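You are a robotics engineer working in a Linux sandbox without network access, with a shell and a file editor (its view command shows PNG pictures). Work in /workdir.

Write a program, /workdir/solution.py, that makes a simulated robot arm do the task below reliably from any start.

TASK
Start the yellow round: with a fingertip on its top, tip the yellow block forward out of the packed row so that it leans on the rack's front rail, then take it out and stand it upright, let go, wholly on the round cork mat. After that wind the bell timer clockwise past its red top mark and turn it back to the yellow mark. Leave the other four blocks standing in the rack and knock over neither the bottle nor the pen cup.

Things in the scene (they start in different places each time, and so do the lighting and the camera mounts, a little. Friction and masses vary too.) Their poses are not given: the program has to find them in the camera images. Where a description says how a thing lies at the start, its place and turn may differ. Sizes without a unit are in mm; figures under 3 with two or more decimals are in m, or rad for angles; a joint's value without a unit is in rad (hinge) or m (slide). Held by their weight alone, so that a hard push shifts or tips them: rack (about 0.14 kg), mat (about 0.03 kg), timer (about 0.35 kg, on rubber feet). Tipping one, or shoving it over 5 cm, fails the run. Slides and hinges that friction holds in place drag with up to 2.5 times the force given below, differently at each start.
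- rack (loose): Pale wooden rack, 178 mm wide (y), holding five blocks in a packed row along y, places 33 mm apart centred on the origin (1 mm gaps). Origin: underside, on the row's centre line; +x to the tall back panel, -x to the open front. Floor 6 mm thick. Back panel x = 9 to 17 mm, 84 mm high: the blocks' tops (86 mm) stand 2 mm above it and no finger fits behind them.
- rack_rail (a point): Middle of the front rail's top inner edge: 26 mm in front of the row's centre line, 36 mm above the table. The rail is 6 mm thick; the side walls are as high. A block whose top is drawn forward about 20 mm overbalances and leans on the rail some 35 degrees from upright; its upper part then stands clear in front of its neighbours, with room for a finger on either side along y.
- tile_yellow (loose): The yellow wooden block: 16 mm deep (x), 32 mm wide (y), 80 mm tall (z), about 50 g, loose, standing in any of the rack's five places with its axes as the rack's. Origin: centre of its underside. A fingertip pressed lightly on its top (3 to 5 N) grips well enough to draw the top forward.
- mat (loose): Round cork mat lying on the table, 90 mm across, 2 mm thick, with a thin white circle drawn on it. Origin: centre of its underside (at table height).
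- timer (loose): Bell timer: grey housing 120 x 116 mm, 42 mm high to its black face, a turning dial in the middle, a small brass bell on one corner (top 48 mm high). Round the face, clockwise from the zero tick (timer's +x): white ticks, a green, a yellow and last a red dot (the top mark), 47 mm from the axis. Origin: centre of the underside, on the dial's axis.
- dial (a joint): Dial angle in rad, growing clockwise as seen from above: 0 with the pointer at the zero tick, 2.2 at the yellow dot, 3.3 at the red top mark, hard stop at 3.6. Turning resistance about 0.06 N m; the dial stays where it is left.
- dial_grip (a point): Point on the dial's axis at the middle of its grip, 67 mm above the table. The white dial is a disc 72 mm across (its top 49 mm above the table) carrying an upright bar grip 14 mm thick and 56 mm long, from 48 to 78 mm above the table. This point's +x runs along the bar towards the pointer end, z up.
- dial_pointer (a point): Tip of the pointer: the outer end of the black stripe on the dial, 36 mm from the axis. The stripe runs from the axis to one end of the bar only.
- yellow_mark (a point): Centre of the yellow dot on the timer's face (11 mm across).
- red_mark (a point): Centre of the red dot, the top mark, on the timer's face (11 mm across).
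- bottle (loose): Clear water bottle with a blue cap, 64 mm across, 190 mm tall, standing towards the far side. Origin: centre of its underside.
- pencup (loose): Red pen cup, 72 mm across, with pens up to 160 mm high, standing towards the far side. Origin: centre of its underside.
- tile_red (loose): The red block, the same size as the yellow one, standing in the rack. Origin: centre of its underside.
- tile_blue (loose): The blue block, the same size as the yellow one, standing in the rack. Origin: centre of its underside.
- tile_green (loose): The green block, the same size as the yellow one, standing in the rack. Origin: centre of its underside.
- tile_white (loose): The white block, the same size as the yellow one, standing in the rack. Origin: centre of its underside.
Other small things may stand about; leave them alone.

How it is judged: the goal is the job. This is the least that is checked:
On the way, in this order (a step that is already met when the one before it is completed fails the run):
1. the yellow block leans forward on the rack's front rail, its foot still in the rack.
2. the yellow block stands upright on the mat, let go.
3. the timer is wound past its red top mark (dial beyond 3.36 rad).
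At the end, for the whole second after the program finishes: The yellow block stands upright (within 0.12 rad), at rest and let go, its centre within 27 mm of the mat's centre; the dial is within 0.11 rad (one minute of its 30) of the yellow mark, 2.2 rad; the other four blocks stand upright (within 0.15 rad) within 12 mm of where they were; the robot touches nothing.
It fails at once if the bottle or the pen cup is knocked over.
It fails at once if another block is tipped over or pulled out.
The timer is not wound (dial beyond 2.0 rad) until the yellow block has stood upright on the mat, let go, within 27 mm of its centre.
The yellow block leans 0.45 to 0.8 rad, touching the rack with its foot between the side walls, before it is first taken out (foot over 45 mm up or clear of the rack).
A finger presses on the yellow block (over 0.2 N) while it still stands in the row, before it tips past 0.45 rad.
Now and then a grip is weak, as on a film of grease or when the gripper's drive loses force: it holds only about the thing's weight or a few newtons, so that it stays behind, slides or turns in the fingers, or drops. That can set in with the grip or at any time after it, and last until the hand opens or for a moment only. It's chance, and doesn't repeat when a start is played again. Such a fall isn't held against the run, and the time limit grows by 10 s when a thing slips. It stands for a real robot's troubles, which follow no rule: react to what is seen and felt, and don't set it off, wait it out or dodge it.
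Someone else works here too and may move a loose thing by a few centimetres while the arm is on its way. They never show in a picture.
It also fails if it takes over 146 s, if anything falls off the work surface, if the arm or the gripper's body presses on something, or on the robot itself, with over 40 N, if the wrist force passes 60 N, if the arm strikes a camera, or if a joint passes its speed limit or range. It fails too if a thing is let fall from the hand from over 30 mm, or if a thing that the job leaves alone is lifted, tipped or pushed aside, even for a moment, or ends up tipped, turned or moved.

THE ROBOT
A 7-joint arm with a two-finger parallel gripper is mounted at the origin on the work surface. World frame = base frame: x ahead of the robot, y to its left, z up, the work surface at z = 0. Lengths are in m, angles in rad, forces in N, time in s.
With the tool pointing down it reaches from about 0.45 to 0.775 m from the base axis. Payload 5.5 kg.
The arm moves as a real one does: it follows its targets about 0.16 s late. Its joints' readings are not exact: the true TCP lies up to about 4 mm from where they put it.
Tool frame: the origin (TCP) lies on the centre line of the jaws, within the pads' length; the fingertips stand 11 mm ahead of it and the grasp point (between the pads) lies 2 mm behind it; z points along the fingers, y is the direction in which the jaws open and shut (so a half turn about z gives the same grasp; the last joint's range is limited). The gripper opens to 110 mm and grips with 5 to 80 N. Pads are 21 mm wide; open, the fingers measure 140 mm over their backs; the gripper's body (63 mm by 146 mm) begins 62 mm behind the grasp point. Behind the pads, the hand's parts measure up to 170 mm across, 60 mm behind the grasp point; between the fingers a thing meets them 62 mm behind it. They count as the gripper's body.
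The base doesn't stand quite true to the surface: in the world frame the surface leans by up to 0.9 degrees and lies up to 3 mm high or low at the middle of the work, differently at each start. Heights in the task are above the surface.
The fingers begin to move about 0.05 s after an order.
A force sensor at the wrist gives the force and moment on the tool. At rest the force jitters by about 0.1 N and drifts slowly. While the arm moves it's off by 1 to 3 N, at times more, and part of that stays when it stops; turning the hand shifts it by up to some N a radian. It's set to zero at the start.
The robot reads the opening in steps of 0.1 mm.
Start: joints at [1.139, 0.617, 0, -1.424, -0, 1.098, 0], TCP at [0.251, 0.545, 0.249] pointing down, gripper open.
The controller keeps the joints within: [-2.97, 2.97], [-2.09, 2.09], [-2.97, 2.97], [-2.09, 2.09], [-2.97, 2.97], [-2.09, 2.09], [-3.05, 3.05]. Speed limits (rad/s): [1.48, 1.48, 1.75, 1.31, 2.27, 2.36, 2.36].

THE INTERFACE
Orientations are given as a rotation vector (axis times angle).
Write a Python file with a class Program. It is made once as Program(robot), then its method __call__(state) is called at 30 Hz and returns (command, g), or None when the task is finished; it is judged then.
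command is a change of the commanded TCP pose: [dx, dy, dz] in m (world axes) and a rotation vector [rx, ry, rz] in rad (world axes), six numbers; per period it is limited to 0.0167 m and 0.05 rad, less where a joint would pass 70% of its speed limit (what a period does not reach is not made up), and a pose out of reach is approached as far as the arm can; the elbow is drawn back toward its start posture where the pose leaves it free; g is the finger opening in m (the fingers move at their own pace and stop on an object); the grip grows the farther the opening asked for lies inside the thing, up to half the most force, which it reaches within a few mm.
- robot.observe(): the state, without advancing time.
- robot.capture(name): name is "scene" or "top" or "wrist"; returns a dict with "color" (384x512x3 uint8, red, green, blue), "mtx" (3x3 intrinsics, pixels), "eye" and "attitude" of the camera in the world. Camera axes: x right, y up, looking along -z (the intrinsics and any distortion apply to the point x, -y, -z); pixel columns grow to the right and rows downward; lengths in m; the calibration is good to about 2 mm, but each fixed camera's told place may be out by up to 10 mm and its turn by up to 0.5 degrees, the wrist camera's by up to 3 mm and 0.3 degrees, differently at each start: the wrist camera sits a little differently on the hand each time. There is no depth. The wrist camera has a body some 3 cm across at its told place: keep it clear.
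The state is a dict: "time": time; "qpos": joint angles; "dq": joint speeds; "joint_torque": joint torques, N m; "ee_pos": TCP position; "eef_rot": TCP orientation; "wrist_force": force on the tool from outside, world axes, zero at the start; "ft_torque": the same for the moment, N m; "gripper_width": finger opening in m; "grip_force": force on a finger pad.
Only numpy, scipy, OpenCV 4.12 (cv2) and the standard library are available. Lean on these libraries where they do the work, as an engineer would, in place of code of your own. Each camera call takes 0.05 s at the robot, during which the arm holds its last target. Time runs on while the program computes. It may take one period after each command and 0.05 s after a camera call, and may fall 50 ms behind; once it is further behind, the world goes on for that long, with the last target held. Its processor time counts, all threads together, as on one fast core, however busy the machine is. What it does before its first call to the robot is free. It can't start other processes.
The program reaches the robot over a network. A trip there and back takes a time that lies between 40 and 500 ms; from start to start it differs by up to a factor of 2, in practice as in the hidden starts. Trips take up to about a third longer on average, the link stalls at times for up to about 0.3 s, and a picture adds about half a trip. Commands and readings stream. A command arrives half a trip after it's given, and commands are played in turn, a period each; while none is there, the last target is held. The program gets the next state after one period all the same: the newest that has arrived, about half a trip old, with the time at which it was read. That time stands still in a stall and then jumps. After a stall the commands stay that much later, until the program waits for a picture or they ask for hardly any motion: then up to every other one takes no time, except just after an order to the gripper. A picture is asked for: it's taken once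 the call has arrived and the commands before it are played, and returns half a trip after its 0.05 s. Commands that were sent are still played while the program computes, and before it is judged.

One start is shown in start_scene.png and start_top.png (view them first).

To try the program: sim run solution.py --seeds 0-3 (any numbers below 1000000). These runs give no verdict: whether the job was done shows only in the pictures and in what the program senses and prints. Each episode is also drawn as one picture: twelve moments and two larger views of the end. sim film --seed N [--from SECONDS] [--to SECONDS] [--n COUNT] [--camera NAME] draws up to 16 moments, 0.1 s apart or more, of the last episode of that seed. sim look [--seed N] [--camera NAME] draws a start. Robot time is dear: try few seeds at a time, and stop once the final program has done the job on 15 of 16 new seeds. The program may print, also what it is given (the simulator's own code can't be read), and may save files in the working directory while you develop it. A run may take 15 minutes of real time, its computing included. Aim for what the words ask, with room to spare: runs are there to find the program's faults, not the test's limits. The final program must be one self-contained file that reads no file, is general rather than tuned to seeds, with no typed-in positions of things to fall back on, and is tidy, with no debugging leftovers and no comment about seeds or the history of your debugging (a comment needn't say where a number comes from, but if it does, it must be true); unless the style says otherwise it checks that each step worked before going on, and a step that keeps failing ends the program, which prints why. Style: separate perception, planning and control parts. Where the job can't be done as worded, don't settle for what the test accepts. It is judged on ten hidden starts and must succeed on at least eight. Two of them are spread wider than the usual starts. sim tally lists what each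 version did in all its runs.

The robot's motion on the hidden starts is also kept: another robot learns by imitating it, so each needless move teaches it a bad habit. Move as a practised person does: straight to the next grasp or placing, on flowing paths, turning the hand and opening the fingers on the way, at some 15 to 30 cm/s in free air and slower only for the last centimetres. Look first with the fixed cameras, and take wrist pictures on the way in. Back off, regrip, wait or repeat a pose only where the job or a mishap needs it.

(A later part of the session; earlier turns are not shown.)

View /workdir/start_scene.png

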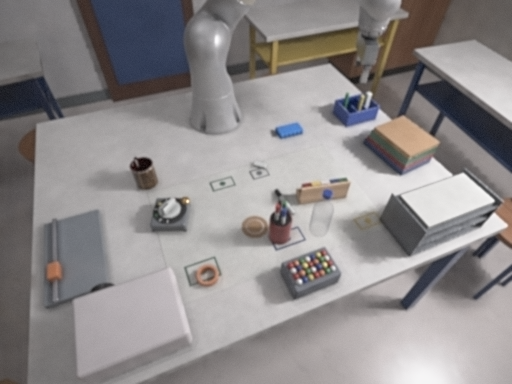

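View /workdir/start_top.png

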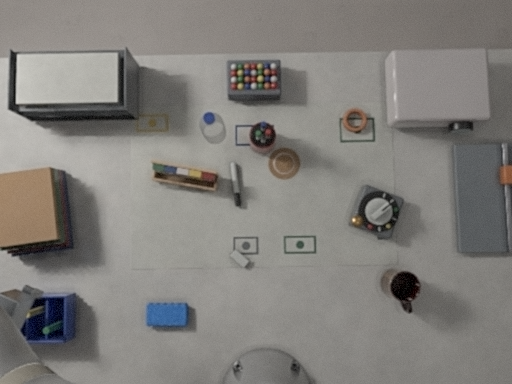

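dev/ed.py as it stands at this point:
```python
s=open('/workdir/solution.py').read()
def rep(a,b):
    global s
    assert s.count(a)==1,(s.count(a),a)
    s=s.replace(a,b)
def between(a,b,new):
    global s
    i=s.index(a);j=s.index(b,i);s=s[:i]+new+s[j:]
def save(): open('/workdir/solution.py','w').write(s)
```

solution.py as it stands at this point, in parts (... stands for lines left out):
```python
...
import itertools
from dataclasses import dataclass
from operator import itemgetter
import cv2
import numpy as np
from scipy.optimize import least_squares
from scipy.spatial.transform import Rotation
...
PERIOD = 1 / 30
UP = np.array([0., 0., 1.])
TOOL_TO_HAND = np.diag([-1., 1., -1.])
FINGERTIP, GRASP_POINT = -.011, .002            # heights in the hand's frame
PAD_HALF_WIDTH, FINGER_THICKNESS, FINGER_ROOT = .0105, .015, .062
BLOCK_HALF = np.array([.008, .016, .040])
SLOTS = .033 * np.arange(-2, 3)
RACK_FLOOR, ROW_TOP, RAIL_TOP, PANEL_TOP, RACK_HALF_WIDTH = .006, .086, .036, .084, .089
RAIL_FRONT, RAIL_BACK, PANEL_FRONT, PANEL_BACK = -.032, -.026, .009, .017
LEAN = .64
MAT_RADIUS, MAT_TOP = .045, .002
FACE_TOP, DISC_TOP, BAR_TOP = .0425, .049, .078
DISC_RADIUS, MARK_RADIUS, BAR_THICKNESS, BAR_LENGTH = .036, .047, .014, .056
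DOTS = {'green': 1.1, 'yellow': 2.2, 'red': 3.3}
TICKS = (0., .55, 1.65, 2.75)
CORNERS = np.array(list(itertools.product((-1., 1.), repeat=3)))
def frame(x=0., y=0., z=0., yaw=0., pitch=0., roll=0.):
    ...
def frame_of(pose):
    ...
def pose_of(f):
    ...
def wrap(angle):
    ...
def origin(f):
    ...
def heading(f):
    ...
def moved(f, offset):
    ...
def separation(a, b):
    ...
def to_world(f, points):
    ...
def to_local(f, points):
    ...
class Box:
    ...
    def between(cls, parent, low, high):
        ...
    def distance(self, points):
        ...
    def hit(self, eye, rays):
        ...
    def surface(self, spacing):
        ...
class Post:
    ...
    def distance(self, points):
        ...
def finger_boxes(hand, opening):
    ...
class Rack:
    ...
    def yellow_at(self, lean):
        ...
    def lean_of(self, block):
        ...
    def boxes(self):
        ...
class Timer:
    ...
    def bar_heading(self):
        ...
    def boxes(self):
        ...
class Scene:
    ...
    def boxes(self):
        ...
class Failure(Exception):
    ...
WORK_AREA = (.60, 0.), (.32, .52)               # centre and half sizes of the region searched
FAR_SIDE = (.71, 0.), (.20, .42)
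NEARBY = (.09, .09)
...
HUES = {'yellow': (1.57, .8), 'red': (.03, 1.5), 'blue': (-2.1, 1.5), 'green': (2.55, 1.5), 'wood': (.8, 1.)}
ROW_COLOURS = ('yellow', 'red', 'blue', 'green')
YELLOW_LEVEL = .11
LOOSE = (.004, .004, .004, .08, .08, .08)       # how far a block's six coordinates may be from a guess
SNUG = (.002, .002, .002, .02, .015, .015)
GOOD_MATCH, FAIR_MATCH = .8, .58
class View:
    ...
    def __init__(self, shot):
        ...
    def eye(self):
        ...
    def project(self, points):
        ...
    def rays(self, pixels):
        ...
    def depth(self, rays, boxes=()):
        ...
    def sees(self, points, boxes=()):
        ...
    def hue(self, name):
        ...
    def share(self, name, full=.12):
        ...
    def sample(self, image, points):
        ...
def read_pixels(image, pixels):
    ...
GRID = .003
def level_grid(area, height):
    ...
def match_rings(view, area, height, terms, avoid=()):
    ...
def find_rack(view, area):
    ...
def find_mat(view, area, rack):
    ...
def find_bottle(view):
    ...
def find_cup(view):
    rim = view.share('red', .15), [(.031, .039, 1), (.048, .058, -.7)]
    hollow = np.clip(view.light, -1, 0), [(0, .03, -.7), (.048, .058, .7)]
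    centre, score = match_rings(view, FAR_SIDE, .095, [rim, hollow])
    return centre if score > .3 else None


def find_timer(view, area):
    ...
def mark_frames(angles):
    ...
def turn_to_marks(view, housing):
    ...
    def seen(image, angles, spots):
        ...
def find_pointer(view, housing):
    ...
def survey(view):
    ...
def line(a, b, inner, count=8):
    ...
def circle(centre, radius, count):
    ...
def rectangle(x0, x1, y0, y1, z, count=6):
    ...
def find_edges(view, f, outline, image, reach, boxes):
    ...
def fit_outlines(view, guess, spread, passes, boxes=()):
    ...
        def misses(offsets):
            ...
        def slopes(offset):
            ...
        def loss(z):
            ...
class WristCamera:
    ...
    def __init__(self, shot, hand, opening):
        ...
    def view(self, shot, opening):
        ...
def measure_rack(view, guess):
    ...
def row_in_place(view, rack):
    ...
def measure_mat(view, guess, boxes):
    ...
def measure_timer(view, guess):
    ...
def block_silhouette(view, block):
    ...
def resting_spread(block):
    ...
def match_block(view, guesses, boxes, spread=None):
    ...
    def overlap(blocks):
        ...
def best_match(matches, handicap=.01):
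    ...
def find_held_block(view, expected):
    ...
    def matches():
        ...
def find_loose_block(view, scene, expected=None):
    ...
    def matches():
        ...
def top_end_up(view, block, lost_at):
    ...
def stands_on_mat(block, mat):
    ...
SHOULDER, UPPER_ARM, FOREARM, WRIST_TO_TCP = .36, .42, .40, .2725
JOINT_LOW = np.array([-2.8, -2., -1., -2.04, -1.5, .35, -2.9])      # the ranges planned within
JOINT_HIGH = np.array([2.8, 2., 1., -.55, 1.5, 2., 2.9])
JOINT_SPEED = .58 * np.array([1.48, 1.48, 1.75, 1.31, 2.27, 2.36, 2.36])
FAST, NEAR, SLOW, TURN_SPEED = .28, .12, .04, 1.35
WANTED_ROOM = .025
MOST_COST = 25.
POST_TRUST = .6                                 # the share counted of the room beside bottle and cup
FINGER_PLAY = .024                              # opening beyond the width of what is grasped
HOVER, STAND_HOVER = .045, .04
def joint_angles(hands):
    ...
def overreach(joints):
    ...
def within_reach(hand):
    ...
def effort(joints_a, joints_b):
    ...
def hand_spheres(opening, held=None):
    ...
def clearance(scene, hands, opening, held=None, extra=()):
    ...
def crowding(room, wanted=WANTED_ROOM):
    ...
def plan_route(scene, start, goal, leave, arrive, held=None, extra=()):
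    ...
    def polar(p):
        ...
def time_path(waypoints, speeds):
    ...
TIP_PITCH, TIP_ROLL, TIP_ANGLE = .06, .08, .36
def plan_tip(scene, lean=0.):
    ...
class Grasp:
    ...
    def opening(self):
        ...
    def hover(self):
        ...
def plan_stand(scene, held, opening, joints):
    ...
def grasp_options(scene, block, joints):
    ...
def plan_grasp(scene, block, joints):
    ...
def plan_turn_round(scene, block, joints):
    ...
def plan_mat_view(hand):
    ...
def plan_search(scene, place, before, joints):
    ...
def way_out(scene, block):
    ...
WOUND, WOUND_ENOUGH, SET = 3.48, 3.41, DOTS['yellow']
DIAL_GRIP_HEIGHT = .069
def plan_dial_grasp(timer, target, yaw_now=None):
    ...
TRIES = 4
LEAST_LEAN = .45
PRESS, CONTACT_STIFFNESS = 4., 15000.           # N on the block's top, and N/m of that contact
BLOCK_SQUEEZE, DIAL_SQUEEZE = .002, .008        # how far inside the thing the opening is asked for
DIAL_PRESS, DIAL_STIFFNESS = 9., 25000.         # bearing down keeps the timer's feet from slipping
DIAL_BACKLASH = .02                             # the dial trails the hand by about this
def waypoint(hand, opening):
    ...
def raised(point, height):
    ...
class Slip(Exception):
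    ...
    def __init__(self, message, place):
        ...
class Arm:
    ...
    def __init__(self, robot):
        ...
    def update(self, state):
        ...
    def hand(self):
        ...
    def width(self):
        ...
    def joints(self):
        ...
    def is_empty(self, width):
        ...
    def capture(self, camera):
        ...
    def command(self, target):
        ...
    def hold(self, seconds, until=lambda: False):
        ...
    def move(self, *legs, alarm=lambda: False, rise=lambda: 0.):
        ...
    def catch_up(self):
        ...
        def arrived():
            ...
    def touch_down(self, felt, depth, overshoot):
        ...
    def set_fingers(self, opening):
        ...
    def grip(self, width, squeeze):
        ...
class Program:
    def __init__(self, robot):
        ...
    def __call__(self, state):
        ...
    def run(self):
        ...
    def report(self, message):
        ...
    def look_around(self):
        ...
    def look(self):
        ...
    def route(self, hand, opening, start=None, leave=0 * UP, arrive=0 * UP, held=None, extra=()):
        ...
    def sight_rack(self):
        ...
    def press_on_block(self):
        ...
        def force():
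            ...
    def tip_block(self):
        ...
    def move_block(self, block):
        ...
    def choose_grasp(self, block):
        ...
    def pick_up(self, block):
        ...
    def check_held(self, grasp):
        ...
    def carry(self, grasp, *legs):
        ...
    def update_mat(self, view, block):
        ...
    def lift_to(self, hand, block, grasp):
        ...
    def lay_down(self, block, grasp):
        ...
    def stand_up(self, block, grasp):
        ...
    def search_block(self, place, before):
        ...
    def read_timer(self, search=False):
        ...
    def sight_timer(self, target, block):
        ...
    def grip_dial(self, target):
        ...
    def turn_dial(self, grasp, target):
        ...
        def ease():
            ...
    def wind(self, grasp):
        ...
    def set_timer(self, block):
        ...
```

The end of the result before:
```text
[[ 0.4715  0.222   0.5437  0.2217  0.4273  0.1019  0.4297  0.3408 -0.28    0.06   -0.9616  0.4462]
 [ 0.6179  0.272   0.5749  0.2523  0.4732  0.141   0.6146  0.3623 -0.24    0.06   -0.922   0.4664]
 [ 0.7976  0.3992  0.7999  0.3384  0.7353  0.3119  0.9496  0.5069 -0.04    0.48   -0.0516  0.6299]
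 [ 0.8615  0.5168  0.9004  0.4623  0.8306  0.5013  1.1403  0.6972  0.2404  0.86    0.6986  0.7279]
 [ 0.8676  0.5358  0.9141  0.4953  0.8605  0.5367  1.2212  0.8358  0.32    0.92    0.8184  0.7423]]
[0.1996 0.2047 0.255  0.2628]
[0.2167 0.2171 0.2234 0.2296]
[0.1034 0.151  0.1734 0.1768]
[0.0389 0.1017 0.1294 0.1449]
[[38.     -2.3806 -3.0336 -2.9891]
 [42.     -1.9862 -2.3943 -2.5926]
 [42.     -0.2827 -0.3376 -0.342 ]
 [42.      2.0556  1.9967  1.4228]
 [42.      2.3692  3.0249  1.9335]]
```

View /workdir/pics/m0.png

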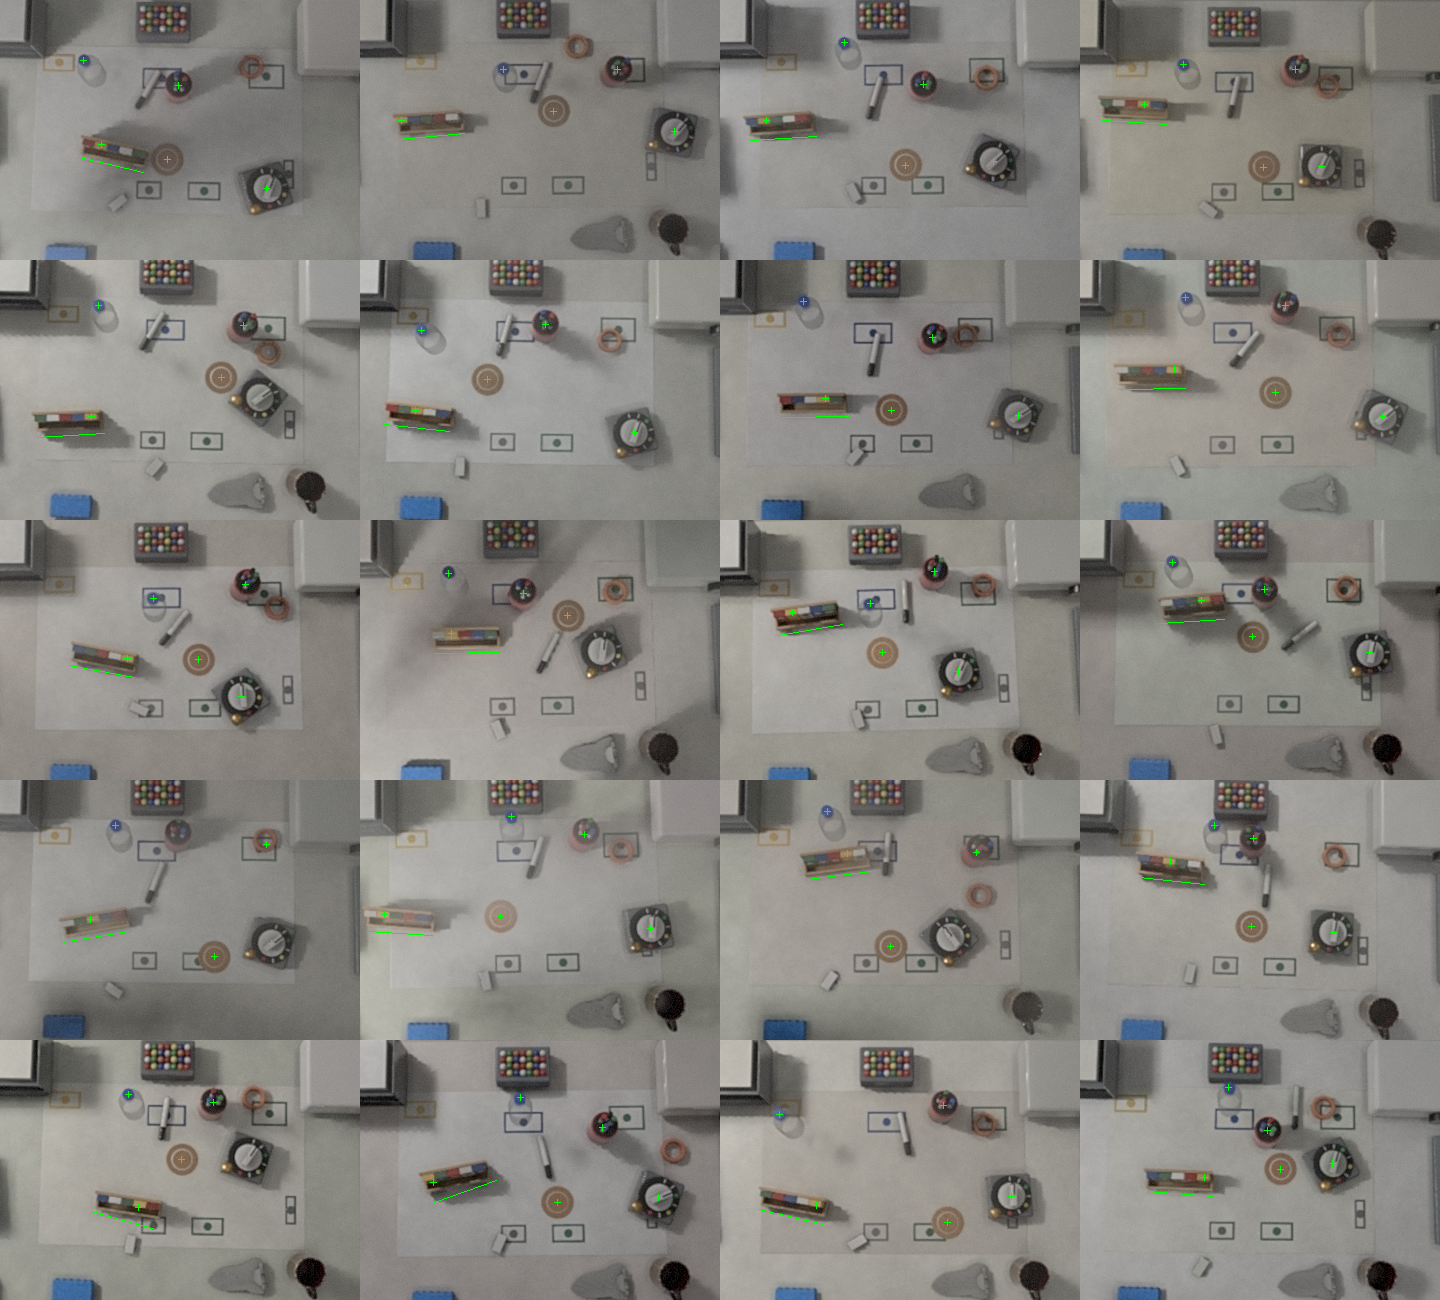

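```bash
cd /workdir/dev; python3 - <<'E'
from ed import *
rep("""    rim = view.share('red', .15), [(.031, .039, 1), (.048, .058, -.7)]
""","""    rim = view.share('red', .1), [(.031, .039, 1), (.048, .058, -.7)]
    not_orange = view.share('wood'), [(0, .036, -.8)]
""")
rep("[rim, hollow])\n    return centre if score > .3","[rim, not_orange, hollow])\n    return centre if score > .2")
save()
E
python3 t11.py; cat ../solution.py
```

```bash
cd /workdir; sed -n 545,1000p solution.py | cut -c1-140 | head -330
```

```bash
cd /workdir; sed -n '875,$p' solution.py; wc -l solution.py; awk 'length>120{print FILENAME": "FNR": "length}' solution.py
```

```text
[[ 0.4715  0.222   0.5437  0.2217  0.4273  0.1019  0.4693  0.2424 -0.28    0.06   -0.9616  0.4462]
 [ 0.6179  0.272   0.5749  0.2523  0.4732  0.141   0.6834  0.2653 -0.24    0.06   -0.922   0.4664]
 [ 0.7976  0.3992  0.7999  0.3384  0.7353  0.3119  1.0028  0.3477 -0.04    0.48   -0.0516  0.6299]
 [ 0.8615  0.5168  0.9004  0.4623  0.8306  0.5013  1.2124  0.4719  0.2404  0.86    0.6986  0.7279]
 [ 0.8676  0.5358  0.9141  0.4953  0.8605  0.5367  1.3086  0.5848  0.32    0.92    0.8184  0.7423]]
[0.1996 0.2047 0.255  0.2628]
[0.2167 0.2171 0.2234 0.2296]
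[0.1034 0.151  0.1734 0.1768]
[0.1751 0.2567 0.3369 0.3724]
[[38.     -2.3806 -3.0336 -2.9891]
 [42.     -1.9862 -2.3943 -2.5926]
 [42.     -0.2827 -0.3376 -0.342 ]
 [42.      2.0556  1.9967  1.4228]
 [42.      2.3692  3.0249  1.9335]]
"""Tip the yellow block out of its rack, stand it on the cork mat, then set the bell timer.

The file has four parts: geometry, perception (pictures to poses), planning (poses to paths)
and control (paths to commands, and the job's steps with their checks).

A frame is a 4x4 matrix and a pose is [x, y, z, yaw, pitch, roll]. The hand's frame sits at the
TCP with z up the hand and x towards the wrist camera. A block's frame sits at its centre.
"""
import itertools
from dataclasses import dataclass
from operator import itemgetter

import cv2
import numpy as np
from scipy.optimize import least_squares
from scipy.spatial.transform import Rotation

# ============================================================================ geometry

PERIOD = 1 / 30
UP = np.array([0., 0., 1.])

TOOL_TO_HAND = np.diag([-1., 1., -1.])
FINGERTIP, GRASP_POINT = -.011, .002            # heights in the hand's frame
PAD_HALF_WIDTH, FINGER_THICKNESS, FINGER_ROOT = .0105, .015, .062

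BLOCK_HALF = np.array([.008, .016, .040])
SLOTS = .033 * np.arange(-2, 3)
RACK_FLOOR, ROW_TOP, RAIL_TOP, PANEL_TOP, RACK_HALF_WIDTH = .006, .086, .036, .084, .089
RAIL_FRONT, RAIL_BACK, PANEL_FRONT, PANEL_BACK = -.032, -.026, .009, .017
LEAN = .64
MAT_RADIUS, MAT_TOP = .045, .002
FACE_TOP, DISC_TOP, BAR_TOP = .0425, .049, .078
DISC_RADIUS, MARK_RADIUS, BAR_THICKNESS, BAR_LENGTH = .036, .047, .014, .056
DOTS = {'green': 1.1, 'yellow': 2.2, 'red': 3.3}
TICKS = (0., .55, 1.65, 2.75)

CORNERS = np.array(list(itertools.product((-1., 1.), repeat=3)))


def frame(x=0., y=0., z=0., yaw=0., pitch=0., roll=0.):
    """Frames from coordinates, which are broadcast against each other."""
    pose = np.stack(np.broadcast_arrays(x, y, z, yaw, pitch, roll), -1).astype(float)
    flat = pose.reshape(-1, 6)
    out = np.tile(np.eye(4), (len(flat), 1, 1))
    out[:, :3, :3] = Rotation.from_euler('ZYX', flat[:, 3:]).as_matrix()
    out[:, :3, 3] = flat[:, :3]
    return out.reshape(pose.shape[:-1] + (4, 4))


def frame_of(pose):
    return frame(*np.moveaxis(np.asarray(pose)[..., :6], -1, 0))


def pose_of(f):
    """The pose of a frame, with the yaw within half a turn of its bearing from the base."""
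    yaw, pitch, roll = Rotation.from_matrix(f[:3, :3]).as_euler('ZYX')
    bearing = np.arctan2(f[1, 3], f[0, 3])
    return np.r_[f[:3, 3], bearing + wrap(yaw - bearing), pitch, roll]


def wrap(angle):
    return (angle + np.pi) % (2 * np.pi) - np.pi


def origin(f):
    return f[..., :3, 3]


def heading(f):
    return np.arctan2(f[1, 0], f[0, 0])


def moved(f, offset):
    """Frames shifted along the world's axes."""
    out = f.copy()
    out[..., :3, 3] += offset
    return out


def separation(a, b):
    """The distance and the angle between two frames."""
    return np.linalg.norm(origin(a) - origin(b)), Rotation.from_matrix(a[:3, :3].T @ b[:3, :3]).magnitude()


def to_world(f, points):
    return np.asarray(points) @ np.swapaxes(f[..., :3, :3], -1, -2) + f[..., None, :3, 3]


def to_local(f, points):
    return (points - f[..., None, :3, 3]) @ f[..., :3, :3]


@dataclass
class Box:
    frame: np.ndarray
    half: np.ndarray

    @classmethod
    def between(cls, parent, low, high):
        low, high = np.minimum(low, high), np.maximum(low, high)
        return cls(parent @ frame(*(low + high) / 2), (high - low) / 2)

    def distance(self, points):
        over = np.abs(to_local(self.frame, points)) - self.half
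        return np.linalg.norm(np.maximum(over, 0), axis=-1) + np.minimum(over.max(-1), 0)

    def hit(self, eye, rays):
        """The multiple of each ray at which it enters the box; infinite where it misses."""
        start = to_local(self.frame, eye[None])
        step = 1 / (rays @ self.frame[..., :3, :3] + 1e-12)
        middle, spread = -start * step, self.half * np.abs(step)
        near, far = (middle - spread).max(-1), (middle + spread).min(-1)
        return np.where((near < far) & (far > 0), near, np.inf)

    def surface(self, spacing):
        axes = [np.linspace(-1, 1, int(np.ceil(2 * h / spacing)) + 1) for h in self.half]
        grid = np.stack(np.meshgrid(*axes), -1).reshape(-1, 3)
        return to_world(self.frame, grid[np.abs(grid).max(1) == 1] * self.half)


@dataclass
class Post:
    """An upright cylinder standing on the table."""
    centre: np.ndarray
    radius: float
    height: float

    def distance(self, points):
        out = np.linalg.norm(points[..., :2] - self.centre[:2], axis=-1) - self.radius
        up = points[..., 2] - self.height
        return np.hypot(np.maximum(out, 0), np.maximum(up, 0)) + np.minimum(np.maximum(out, up), 0)


def finger_boxes(hand, opening):
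    return [Box.between(hand, [-PAD_HALF_WIDTH, side * opening / 2, FINGERTIP],
                        [PAD_HALF_WIDTH, side * (opening / 2 + FINGER_THICKNESS), FINGER_ROOT])
            for side in (-1, 1)]


@dataclass
class Rack:
    frame: np.ndarray
    slots: dict             # colour -> y in the rack's frame; the white block takes the spare slot

    def yellow_at(self, lean):
        """The yellow block's frame, tipped forward by `lean`. Past LEAN its foot rides up the panel."""
        x = np.minimum(-BLOCK_HALF[0] + .008 * lean, PANEL_FRONT - 2 * BLOCK_HALF[0] * np.cos(lean))
        z = np.maximum(RACK_FLOOR, RAIL_TOP - (x - RAIL_BACK) / np.tan(np.maximum(lean, .1)))
        return self.frame @ frame(x, self.slots['yellow'], z, pitch=-lean) @ frame(BLOCK_HALF[0], 0, BLOCK_HALF[2])

    def lean_of(self, block):
        """How far a block leans forward, or None if its foot isn't in the rack."""
        local = np.linalg.inv(self.frame) @ block
        axis = local[:3, 2] * np.sign(local[2, 2])
        x, y, z = origin(local) - BLOCK_HALF[2] * axis
        inside = RAIL_FRONT < x < PANEL_BACK and abs(y) < RACK_HALF_WIDTH and z < RAIL_TOP + .01
        return np.arctan2(-axis[0], axis[2]) if inside else None

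    def boxes(self):
        """The back panel, the front rail and the row on either side of the yellow block's slot."""
        gap, end = self.slots['yellow'], RACK_HALF_WIDTH
        spans = [([PANEL_FRONT, -end, 0], [PANEL_BACK, end, PANEL_TOP]),
                 ([RAIL_FRONT, -end, 0], [RAIL_BACK, end, RAIL_TOP])]
        for side in (-1, 1):
            spans.append(([RAIL_FRONT, side * (end - .006), 0], [PANEL_FRONT, side * end, RAIL_TOP]))
            if side * gap < SLOTS[-1] - .01:
                spans.append(([-BLOCK_HALF[0], gap + side * .017, 0],
                              [BLOCK_HALF[0], side * (SLOTS[-1] + BLOCK_HALF[1]), ROW_TOP]))
        return [Box.between(self.frame, *span) for span in spans]


@dataclass
class Timer:
    frame: np.ndarray
    dial: float

    def bar_heading(self):
        return heading(self.frame) - self.dial

    def boxes(self):
        return [Box.between(self.frame, [-.062, -.062, 0], [.062, .062, DISC_TOP]),
                Box.between(self.frame @ frame(yaw=-self.dial), [-BAR_LENGTH / 2, -BAR_THICKNESS / 2, 0],
                            [BAR_LENGTH / 2, BAR_THICKNESS / 2, BAR_TOP])]


@dataclass
class Scene:
    """What is known of the things on the table."""
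    rack: Rack
    mat: np.ndarray
    timer: Timer
    bottle: np.ndarray
    cup: np.ndarray

    def boxes(self):
        return self.rack.boxes() + self.timer.boxes()


class Failure(Exception):
    """A step that can't be done; it ends the program."""


# ============================================================================ perception

WORK_AREA = (.60, 0.), (.32, .52)               # centre and half sizes of the region searched
FAR_SIDE = (.71, 0.), (.20, .42)
NEARBY = (.09, .09)
# Each colour's direction in the plane of log(red / green) and log(green / blue), and how much
# straying from it counts against a pixel. Yellow's lies on the far side from wood's.
HUES = {'yellow': (1.57, .8), 'red': (.03, 1.5), 'blue': (-2.1, 1.5), 'green': (2.55, 1.5), 'wood': (.8, 1.)}
ROW_COLOURS = ('yellow', 'red', 'blue', 'green')
YELLOW_LEVEL = .11
LOOSE = (.004, .004, .004, .08, .08, .08)       # how far a block's six coordinates may be from a guess
SNUG = (.002, .002, .002, .02, .015, .015)
GOOD_MATCH, FAIR_MATCH = .8, .58


class View:
    """A picture with its camera's pose, and its colours relative to the table's grey."""

    def __init__(self, shot):
        self.rgb = shot['color'].astype(np.float32)
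        self.focal, self.centre = np.diag(shot['mtx'])[:2], shot['mtx'][:2, 2]
        self.camera = np.eye(4)
        self.camera[:3, :3] = Rotation.from_rotvec(shot['attitude']).as_matrix() * [1, -1, -1]
        self.camera[:3, 3] = shot['eye']
        self.hand = None
        self.screens = []       # parts of the hand that hide things
        log = np.log(cv2.GaussianBlur(self.rgb, (0, 0), .7) + 10)
        some = log[::6, ::6].reshape(-1, 3)
        red, green, blue = cv2.split(log - np.median(some[some.sum(1) > np.median(some.sum(1))], 0))
        self.light = (red + green + blue) / 3
        self.chroma = red - green, green - blue

    @property
    def eye(self):
        return origin(self.camera)

    def project(self, points):
        local = (points - self.eye) @ self.camera[:3, :3]
        return local[..., :2] / np.maximum(local[..., 2:], 1e-3) * self.focal + self.centre

    def rays(self, pixels):
        flat = (pixels - self.centre) / self.focal
        return np.concatenate([flat, np.ones_like(flat[..., :1])], -1) @ self.camera[:3, :3].T

    def depth(self, rays, boxes=()):
        """The multiple of each ray at which it meets the hand or one of the boxes."""
        depth = np.full(rays.shape[:-1], np.inf)
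        for box in (*self.screens, *boxes):
            depth = np.minimum(depth, box.hit(self.eye, rays))
        return depth

    def sees(self, points, boxes=()):
        pixels = self.project(points)
        inside = ((pixels > 3) & (pixels < np.array(self.light.shape[::-1]) - 4)).all(-1)
        return inside & (self.depth(points - self.eye, boxes) > .995)

    def hue(self, name):
        """How strongly each pixel shows the named colour."""
        angle, strictness = HUES[name]
        cos, sin = np.float32([np.cos(angle), np.sin(angle)])
        a, b = self.chroma
        return a * cos + b * sin - strictness * np.abs(b * cos - a * sin)

    def share(self, name, full=.12):
        """The same, from 0 to 1."""
        return np.tanh(np.maximum(self.hue(name), 0) / full)

    def sample(self, image, points):
        """The image's values at a two-dimensional array of world points."""
        return read_pixels(image, self.project(points))


def read_pixels(image, pixels):
    return cv2.remap(image, pixels.astype(np.float32), None, cv2.INTER_LINEAR)


# ---- coarse searches

GRID = .003


def level_grid(area, height):
    xs, ys = [np.arange(-half, half + GRID / 2, GRID) + middle for middle, half in zip(*area)]
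    return np.stack(np.meshgrid(xs, ys, [height], indexing='ij'), -1)[:, :, 0]


def match_rings(view, area, height, terms, avoid=()):
    """The best centre, and its score, for a round pattern on a level plane.

    `terms` pairs images with rings of (inner radius, outer radius, weight)."""
    grid = level_grid(area, height)
    radius = GRID * np.hypot(*np.mgrid[-20:21, -20:21])
    score = np.zeros(grid.shape[:2], np.float32)
    for image, rings in terms:
        masks = [(weight, (radius >= inner) & (radius < outer)) for inner, outer, weight in rings]
        kernel = sum(weight * mask / mask.sum() for weight, mask in masks)
        score += cv2.filter2D(view.sample(image, grid), -1, kernel.astype(np.float32))
    for box in avoid:
        score[box.distance(grid) < .025] = -1
    best = np.unravel_index(score.argmax(), score.shape)
    return grid[best] * [1, 1, 0], score[best]


def find_rack(view, area):
    """Try rows of blocks through each yellow spot and keep the one whose colours fit best."""
    grid = level_grid(area, ROW_TOP)
    yellow = cv2.blur(view.sample(view.hue('yellow'), grid), (9, 5))
    peaks = np.flatnonzero(yellow == cv2.dilate(yellow, np.ones((9, 9), np.uint8)))
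    spots = grid.reshape(-1, 3)[peaks[np.argsort(-yellow.flat[peaks])[:8]]]
    spot, yaw, slot = [a.ravel() for a in np.meshgrid(range(len(spots)), np.arange(-1.2, 1.2, .04), range(5))]
    racks = frame(spots[spot, 0], spots[spot, 1], 0, yaw) @ frame(y=-SLOTS[slot])

    tops = [[0, y + dy, ROW_TOP] for y in SLOTS for dy in (-.008, 0, .008)]
    colours = view.sample(np.dstack([view.share(c) for c in ROW_COLOURS]), to_world(racks, tops))
    colours = colours.reshape(-1, 5, 3, 4).mean(2)
    orders = np.array(list(itertools.permutations(range(5), 4)))
    fit = np.where(orders[:, 0] == slot[:, None], colours[:, orders, range(4)].sum(2), 0)
    rims = [[x, y, z] for x, z in ((RAIL_FRONT + .003, RAIL_TOP), (PANEL_BACK - .004, PANEL_TOP))
            for y in np.linspace(-.08, .08, 11)]
    wood = view.sample(view.share('wood'), to_world(racks, rims)).mean(1)
    best = np.argmax(fit.max(1) + 3 * wood)
    if fit[best].max() < 2.:
        return None
    return Rack(racks[best], dict(zip(ROW_COLOURS, SLOTS[orders[fit[best].argmax()]])))


def find_mat(view, area, rack):
    cork = view.share('wood', .15), [(0, .022, .5), (.032, .043, .5), (.048, .058, -.8)]
    centre, score = match_rings(view, area, MAT_TOP, [cork], rack.boxes())
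    return centre if score > .25 else None


def find_bottle(view):
    cap = view.share('blue', .3), [(0, .013, 1), (.019, .03, -1)]
    centre, score = match_rings(view, FAR_SIDE, .185, [cap])
    return centre if score > .2 else None


def find_cup(view):
    rim = view.share('red', .1), [(.031, .039, 1), (.048, .058, -.7)]
    not_orange = view.share('wood'), [(0, .036, -.8)]
    hollow = np.clip(view.light, -1, 0), [(0, .03, -.7), (.048, .058, .7)]
    centre, score = match_rings(view, FAR_SIDE, .095, [rim, not_orange, hollow])
    return centre if score > .2 else None


def find_timer(view, area):
    face = np.clip(view.light, -1.2, 0), [(0, .033, 1), (.04, .054, -1)]
    centre, score = match_rings(view, area, (FACE_TOP + DISC_TOP) / 2, [face])
    if score < .3:
        return None
    housing = turn_to_marks(view, frame(*centre))
    return Timer(housing, find_pointer(view, housing))


def mark_frames(angles):
< truncated lines 374-1201 >
...t the rack")

    def press_on_block(self):
        """Set the fingertip on the yellow block. Returns how far the hand is above its planned
        height when it presses lightly, or None if the fingertip isn't on that block."""
        arm, scene = self.arm, self.scene
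        hand = plan_tip(scene)
        resting = arm.state['wrist_force'][2]

        def force():
            return max(2 * arm.state['grip_force'], arm.state['wrist_force'][2] - resting - 2.5)

        yield from arm.move((waypoint(moved(hand, .012 * UP), 0.), NEAR), (waypoint(moved(hand, .0013 * UP), 0.), SLOW))
        yield from arm.touch_down(lambda: force() > .3, .006, .00065)
        view = yield from self.look()
        if force() < .3 or not row_in_place(view, scene.rack):
            return None
        return arm.target[2] + (force() - PRESS) / CONTACT_STIFFNESS - hand[2, 3]

    def tip_block(self):
        """Draw the block's top forward until it leans on the rail; returns its frame."""
        arm, scene = self.arm, self.scene
        for _ in range(TRIES):
            yield from self.sight_rack()
            height = yield from self.press_on_block()
            if height is None:
                self.report("the fingertip didn't come down on the yellow block")
                yield from arm.move((raised(arm.target, .02), NEAR))
                continue
            arc = moved(plan_tip(scene, np.linspace(0, TIP_ANGLE, 10)), height * UP)
            clear = moved(arc[-1], scene.rack.frame[:3, :3] @ [-.01, 0, .014])
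            grasp = plan_grasp(scene, scene.rack.yellow_at(LEAN), arm.joints)
            if grasp is None:
                raise Failure('there is no room to grasp the yellow block')
            yield from arm.move(([waypoint(hand, 0.) for hand in arc], .03), (waypoint(clear, 0.), SLOW),
                                (waypoint(grasp.hover, grasp.opening), NEAR))
            view = yield from self.look()
            block = find_loose_block(view, scene)
            lean = None if block is None else scene.rack.lean_of(block)
            if lean is None:
                raise Failure('the yellow block is not in the rack after tipping it')
            if lean > LEAST_LEAN:
                self.report(f'the yellow block leans {lean:.2f} rad on the rail')
                return block
            self.report("the yellow block didn't tip")
        raise Failure("the yellow block won't tip")

    # ---- step 2: stand the block on the mat

    def move_block(self, block):
        """Bring the block to the mat, picking it up again if it slips; returns its frame."""
        for _ in range(TRIES + 2):
            try:
                block, grasp = yield from self.pick_up(block)
                block = yield from (self.stand_up if grasp.laid is None else self.lay_down)(block, grasp)
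            except Slip as slip:
                self.report(slip)
                block = yield from self.search_block(slip.place, block)
            if stands_on_mat(block, self.scene.mat):
                self.report(f'the yellow block stands {1e3 * np.linalg.norm((origin(block) - self.scene.mat)[:2]):.0f}'
                            " mm from the mat's centre")
                return block
            lean = self.scene.rack.lean_of(block)
            if lean is not None and lean < LEAST_LEAN:
                block = yield from self.tip_block()
        raise Failure("the yellow block won't stand on the mat")

    def choose_grasp(self, block):
        scene, joints = self.scene, self.arm.joints
        grasp = plan_grasp(scene, block, joints) or plan_turn_round(scene, block, joints)
        if grasp is None:
            raise Failure('there is no room to grasp the yellow block')
        return grasp

    def pick_up(self, block):
        """Take hold of the block, with a look from just above unless the hand is there already."""
        arm, scene = self.arm, self.scene
        grasp = self.choose_grasp(block)
        for _ in range(2):
            distance, angle = separation(frame_of(arm.target), grasp.hover)
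            if distance < .025 and angle < .35:
                break
            yield from arm.move(self.route(grasp.hover, grasp.opening, leave=.02 * UP, arrive=.03 * grasp.hand[:3, 2],
                                           extra=[Box(block, BLOCK_HALF)]))
            seen = find_loose_block((yield from self.look()), scene, block)
            if seen is None:
                raise Slip('the yellow block has shifted', origin(block))
            block = seen if seen[:3, 2] @ block[:3, 2] > 0 else seen @ frame(roll=np.pi)
            grasp = self.choose_grasp(block)
        yield from arm.move((waypoint(grasp.hand @ frame(z=.03), grasp.opening), NEAR),
                            (waypoint(grasp.hand, grasp.opening), NEAR))
        for _ in range(2):
            if (yield from arm.grip(grasp.width, BLOCK_SQUEEZE)):
                return block, grasp
            self.report('the grip on the block is not firm')
            yield from arm.set_fingers(grasp.opening)
            yield from arm.hold(.2)
        yield from arm.move((waypoint(grasp.hover, grasp.opening), NEAR))
        raise Slip('the fingers missed the yellow block', origin(block))

    def check_held(self, grasp):
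        arm = self.arm
        if arm.is_empty(grasp.width):
            raise Slip('the yellow block slipped out of the fingers', origin(arm.last_gripping @ grasp.held))

    def carry(self, grasp, *legs):
        """Move with the block in hand, stopping if it leaves the pads."""
        yield from self.arm.move(*legs, alarm=lambda: self.arm.is_empty(grasp.width))
        self.check_held(grasp)

    def update_mat(self, view, block):
        """Measure the mat, which the block may partly hide; False if it isn't in view."""
        scene = self.scene
        rough = find_mat(view, (scene.mat[:2], NEARBY), scene.rack)
        hiding = scene.boxes() + [Box(block, BLOCK_HALF + .001)]
        exact = None if rough is None else measure_mat(view, rough + scene.mat[2] * UP, hiding)
        scene.mat = scene.mat if exact is None else exact
        return exact is not None

    def lift_to(self, hand, block, grasp):
        """Take the block from where it lies and carry it to a hand frame."""
        shut, lift = self.arm.target[6], way_out(self.scene, block)
        free = waypoint(moved(grasp.hand, lift), shut)
        yield from self.carry(grasp, (free, NEAR), self.route(hand, shut, free, .7 * lift, .03 * UP, grasp.held))

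    def lay_down(self, block, grasp):
        """Lay the block on the mat, turned round for a better grasp; returns its frame."""
        arm, scene = self.arm, self.scene
        self.report('turning the yellow block round before standing it up')
        shut, before = arm.target[6], scene.mat
        yield from self.lift_to(moved(grasp.laid, 2 * STAND_HOVER * UP), block, grasp)
        view = yield from self.look()
        self.update_mat(view, view.hand @ grasp.held)
        hand = moved(grasp.laid, scene.mat - before + .002 * UP)
        yield from self.carry(grasp, (waypoint(moved(hand, .015 * UP), shut), NEAR), (waypoint(hand, shut), SLOW))
        yield from arm.hold(.2)
        yield from arm.set_fingers(grasp.opening)
        yield from arm.move((waypoint(moved(hand, HOVER * UP), grasp.opening), NEAR))
        return moved(hand @ grasp.held, -.002 * UP)

    def stand_up(self, block, grasp):
        """Carry the block to the mat, set it down and let go; returns its frame as seen then."""
        arm, scene = self.arm, self.scene
        shut = arm.target[6]
        hand, _ = plan_stand(scene, grasp.held, grasp.opening, arm.joints)
        yield from self.lift_to(plan_mat_view(hand), block, grasp)

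        found = False
        for _ in range(TRIES + 1):
            view = yield from self.look()
            self.check_held(grasp)
            held = find_held_block(view, grasp.held)
            grasp.held = grasp.held if held is None else held
            found = found or self.update_mat(view, view.hand @ grasp.held)
            hand, _ = plan_stand(scene, grasp.held, grasp.opening, arm.joints)
            if found and (view.hand @ grasp.held)[2, 2] > np.cos(.12):
                break
            self.report('the yellow block has yet to be turned upright' if found else "the mat isn't in view")
            goal = moved(hand, STAND_HOVER * UP) if found else moved(plan_mat_view(hand), .06 * UP)
            yield from self.carry(grasp, self.route(goal, shut, held=grasp.held))
        else:
            raise Failure("the yellow block can't be brought upright over the mat")

        # If the picture didn't show how the block sits in the hand, feel for the mat from higher up.
        gap = .015 if held is None else .001
        resting = arm.state['wrist_force'][2]
        above, _ = self.route(moved(hand, (gap + .01) * UP), shut, arrive=.005 * UP, held=grasp.held)
        yield from self.carry(grasp, (above, NEAR), (waypoint(moved(hand, gap * UP), shut), SLOW))
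        yield from arm.touch_down(lambda: arm.state['wrist_force'][2] - resting > 3, gap + .0008, .001)
        yield from arm.set_fingers(grasp.opening)
        yield from arm.hold(.15)
        expected = frame_of(arm.target) @ grasp.held
        block = best_match([match_block((yield from self.look()), expected[None], scene.boxes(), LOOSE)])
        if block is None or not stands_on_mat(block, scene.mat):
            yield from arm.move((waypoint(frame_of(arm.target) @ frame(z=HOVER), grasp.opening), NEAR))
            raise Slip("the yellow block isn't standing on the mat", origin(expected))
        return block

    def search_block(self, place, before):
        """Look for the block round the place where it was lost, given where it lay before.

        Returns its frame, z towards its top end."""
        arm, scene = self.arm, self.scene
        for above, opening in plan_search(scene, place, before, arm.joints):
            yield from arm.move(self.route(above, opening, leave=.01 * UP, extra=[Box(before, BLOCK_HALF)]))
            view = yield from self.look()
            block = find_loose_block(view, scene)
            if block is not None:
                self.update_mat(view, block)
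                return top_end_up(view, block, place)
        raise Failure("the yellow block can't be found")

    # ---- step 3: wind the timer and turn it back

    def read_timer(self, search=False):
        """Measure the timer from where the hand is; False if it can't be made out."""
        arm, scene = self.arm, self.scene
        view = yield from self.look()
        guess = find_timer(view, (origin(scene.timer.frame)[:2], NEARBY)) if search else scene.timer
        exact = guess and measure_timer(view, guess)
        if exact and arm.state['grip_force'] > 5:
            exact.dial += wrap(heading(view.hand) - arm.target[3])      # the hand was still turning
        scene.timer = exact or guess or scene.timer
        return exact is not None

    def sight_timer(self, target, block):
        """Back off from whatever is between the fingers, go above the dial and measure it."""
        arm, scene = self.arm, self.scene
        for attempt in range(TRIES):
            grasp = plan_dial_grasp(scene.timer, target)
            here = frame_of(arm.target)
            free = np.r_[origin(here @ frame(z=.035)), arm.target[3:]]
            above = grasp.hand @ frame(-.005, 0, .055 + .03 * attempt)
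            yield from arm.move((free, NEAR), self.route(above, grasp.opening, free, .04 * here[:3, 2], .02 * UP,
                                                         extra=[Box(block, BLOCK_HALF)]))
            if (yield from self.read_timer(search=True)):
                return
        raise Failure("the wrist camera can't make out the timer")

    def grip_dial(self, target):
        """Come down on the bar and take it; returns the grasp, or None if the grip isn't firm."""
        arm = self.arm
        self.unloaded = arm.state['wrist_force'][2]
        grasp = plan_dial_grasp(self.scene.timer, target, arm.target[3])
        goal = waypoint(grasp.hand, grasp.opening)
        legs = [(goal, NEAR)]
        if arm.target[2] > goal[2] + .02 or abs(goal[3] - arm.target[3]) > .3:
            over = raised(goal, .028)
            legs.insert(0, (over, NEAR))
            if arm.target[2] < over[2]:
                legs.insert(0, (np.r_[arm.target[:2], over[2], arm.target[3:]], NEAR))
        if np.abs((goal - arm.target) / [1, 1, 1, 10, 10, 10, 10]).max() > .002:
            yield from arm.move(*legs)
        if not (yield from arm.grip(grasp.width, DIAL_SQUEEZE)):
            return None
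        yield arm.command(raised(arm.target, -.7 * DIAL_PRESS / DIAL_STIFFNESS))
        return grasp

    def turn_dial(self, grasp, target):
        """Turn the gripped dial to an angle; False if the bar forces the fingers apart."""
        arm, timer = self.arm, self.scene.timer
        goal = arm.target.copy()
        goal[3] -= target - timer.dial + DIAL_BACKLASH * np.sign(target - timer.dial)

        def ease():
            excess = arm.state['wrist_force'][2] - self.unloaded - DIAL_PRESS
            return .5 * excess / DIAL_STIFFNESS / arm.delay

        held = yield from arm.move((goal, NEAR), alarm=lambda: abs(arm.width - grasp.width) > .004, rise=ease)
        timer.dial = target - (arm.target[3] - goal[3])
        return held

    def wind(self, grasp):
        """Turn the gripped dial until it is seen past the red mark; False if that needs a new grip."""
        scene = self.scene
        for _ in range(2):
            if not ((yield from self.turn_dial(grasp, WOUND)) and (yield from self.read_timer())):
                return False
            self.report(f'the timer is wound to {scene.timer.dial:.2f} rad')
            if scene.timer.dial > WOUND_ENOUGH:
                return True
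            if self.arm.joints[6] + WOUND - scene.timer.dial > JOINT_HIGH[6]:
                break
        return False

    def set_timer(self, block):
        arm, scene = self.arm, self.scene
        wound = False
        yield from self.sight_timer(WOUND, block)
        for _ in range(TRIES + 2):
            grasp = yield from self.grip_dial(SET if wound else WOUND)
            if grasp is not None:
                wound = wound or (yield from self.wind(grasp))
                if wound:
                    yield from self.turn_dial(grasp, SET)
            yield from arm.set_fingers(arm.target[6] + DIAL_SQUEEZE + FINGER_PLAY)
            yield from arm.hold(.1)
            if not (yield from self.read_timer()):
                yield from self.sight_timer(SET if wound else WOUND, block)
            self.report(f'the dial is at {scene.timer.dial:.2f} rad')
            wound = wound or scene.timer.dial > WOUND_ENOUGH
            if wound and abs(scene.timer.dial - SET) < .06:
                yield from arm.move((raised(arm.target, .045), NEAR))
                return
        raise Failure("the timer's dial won't turn as it should")
```

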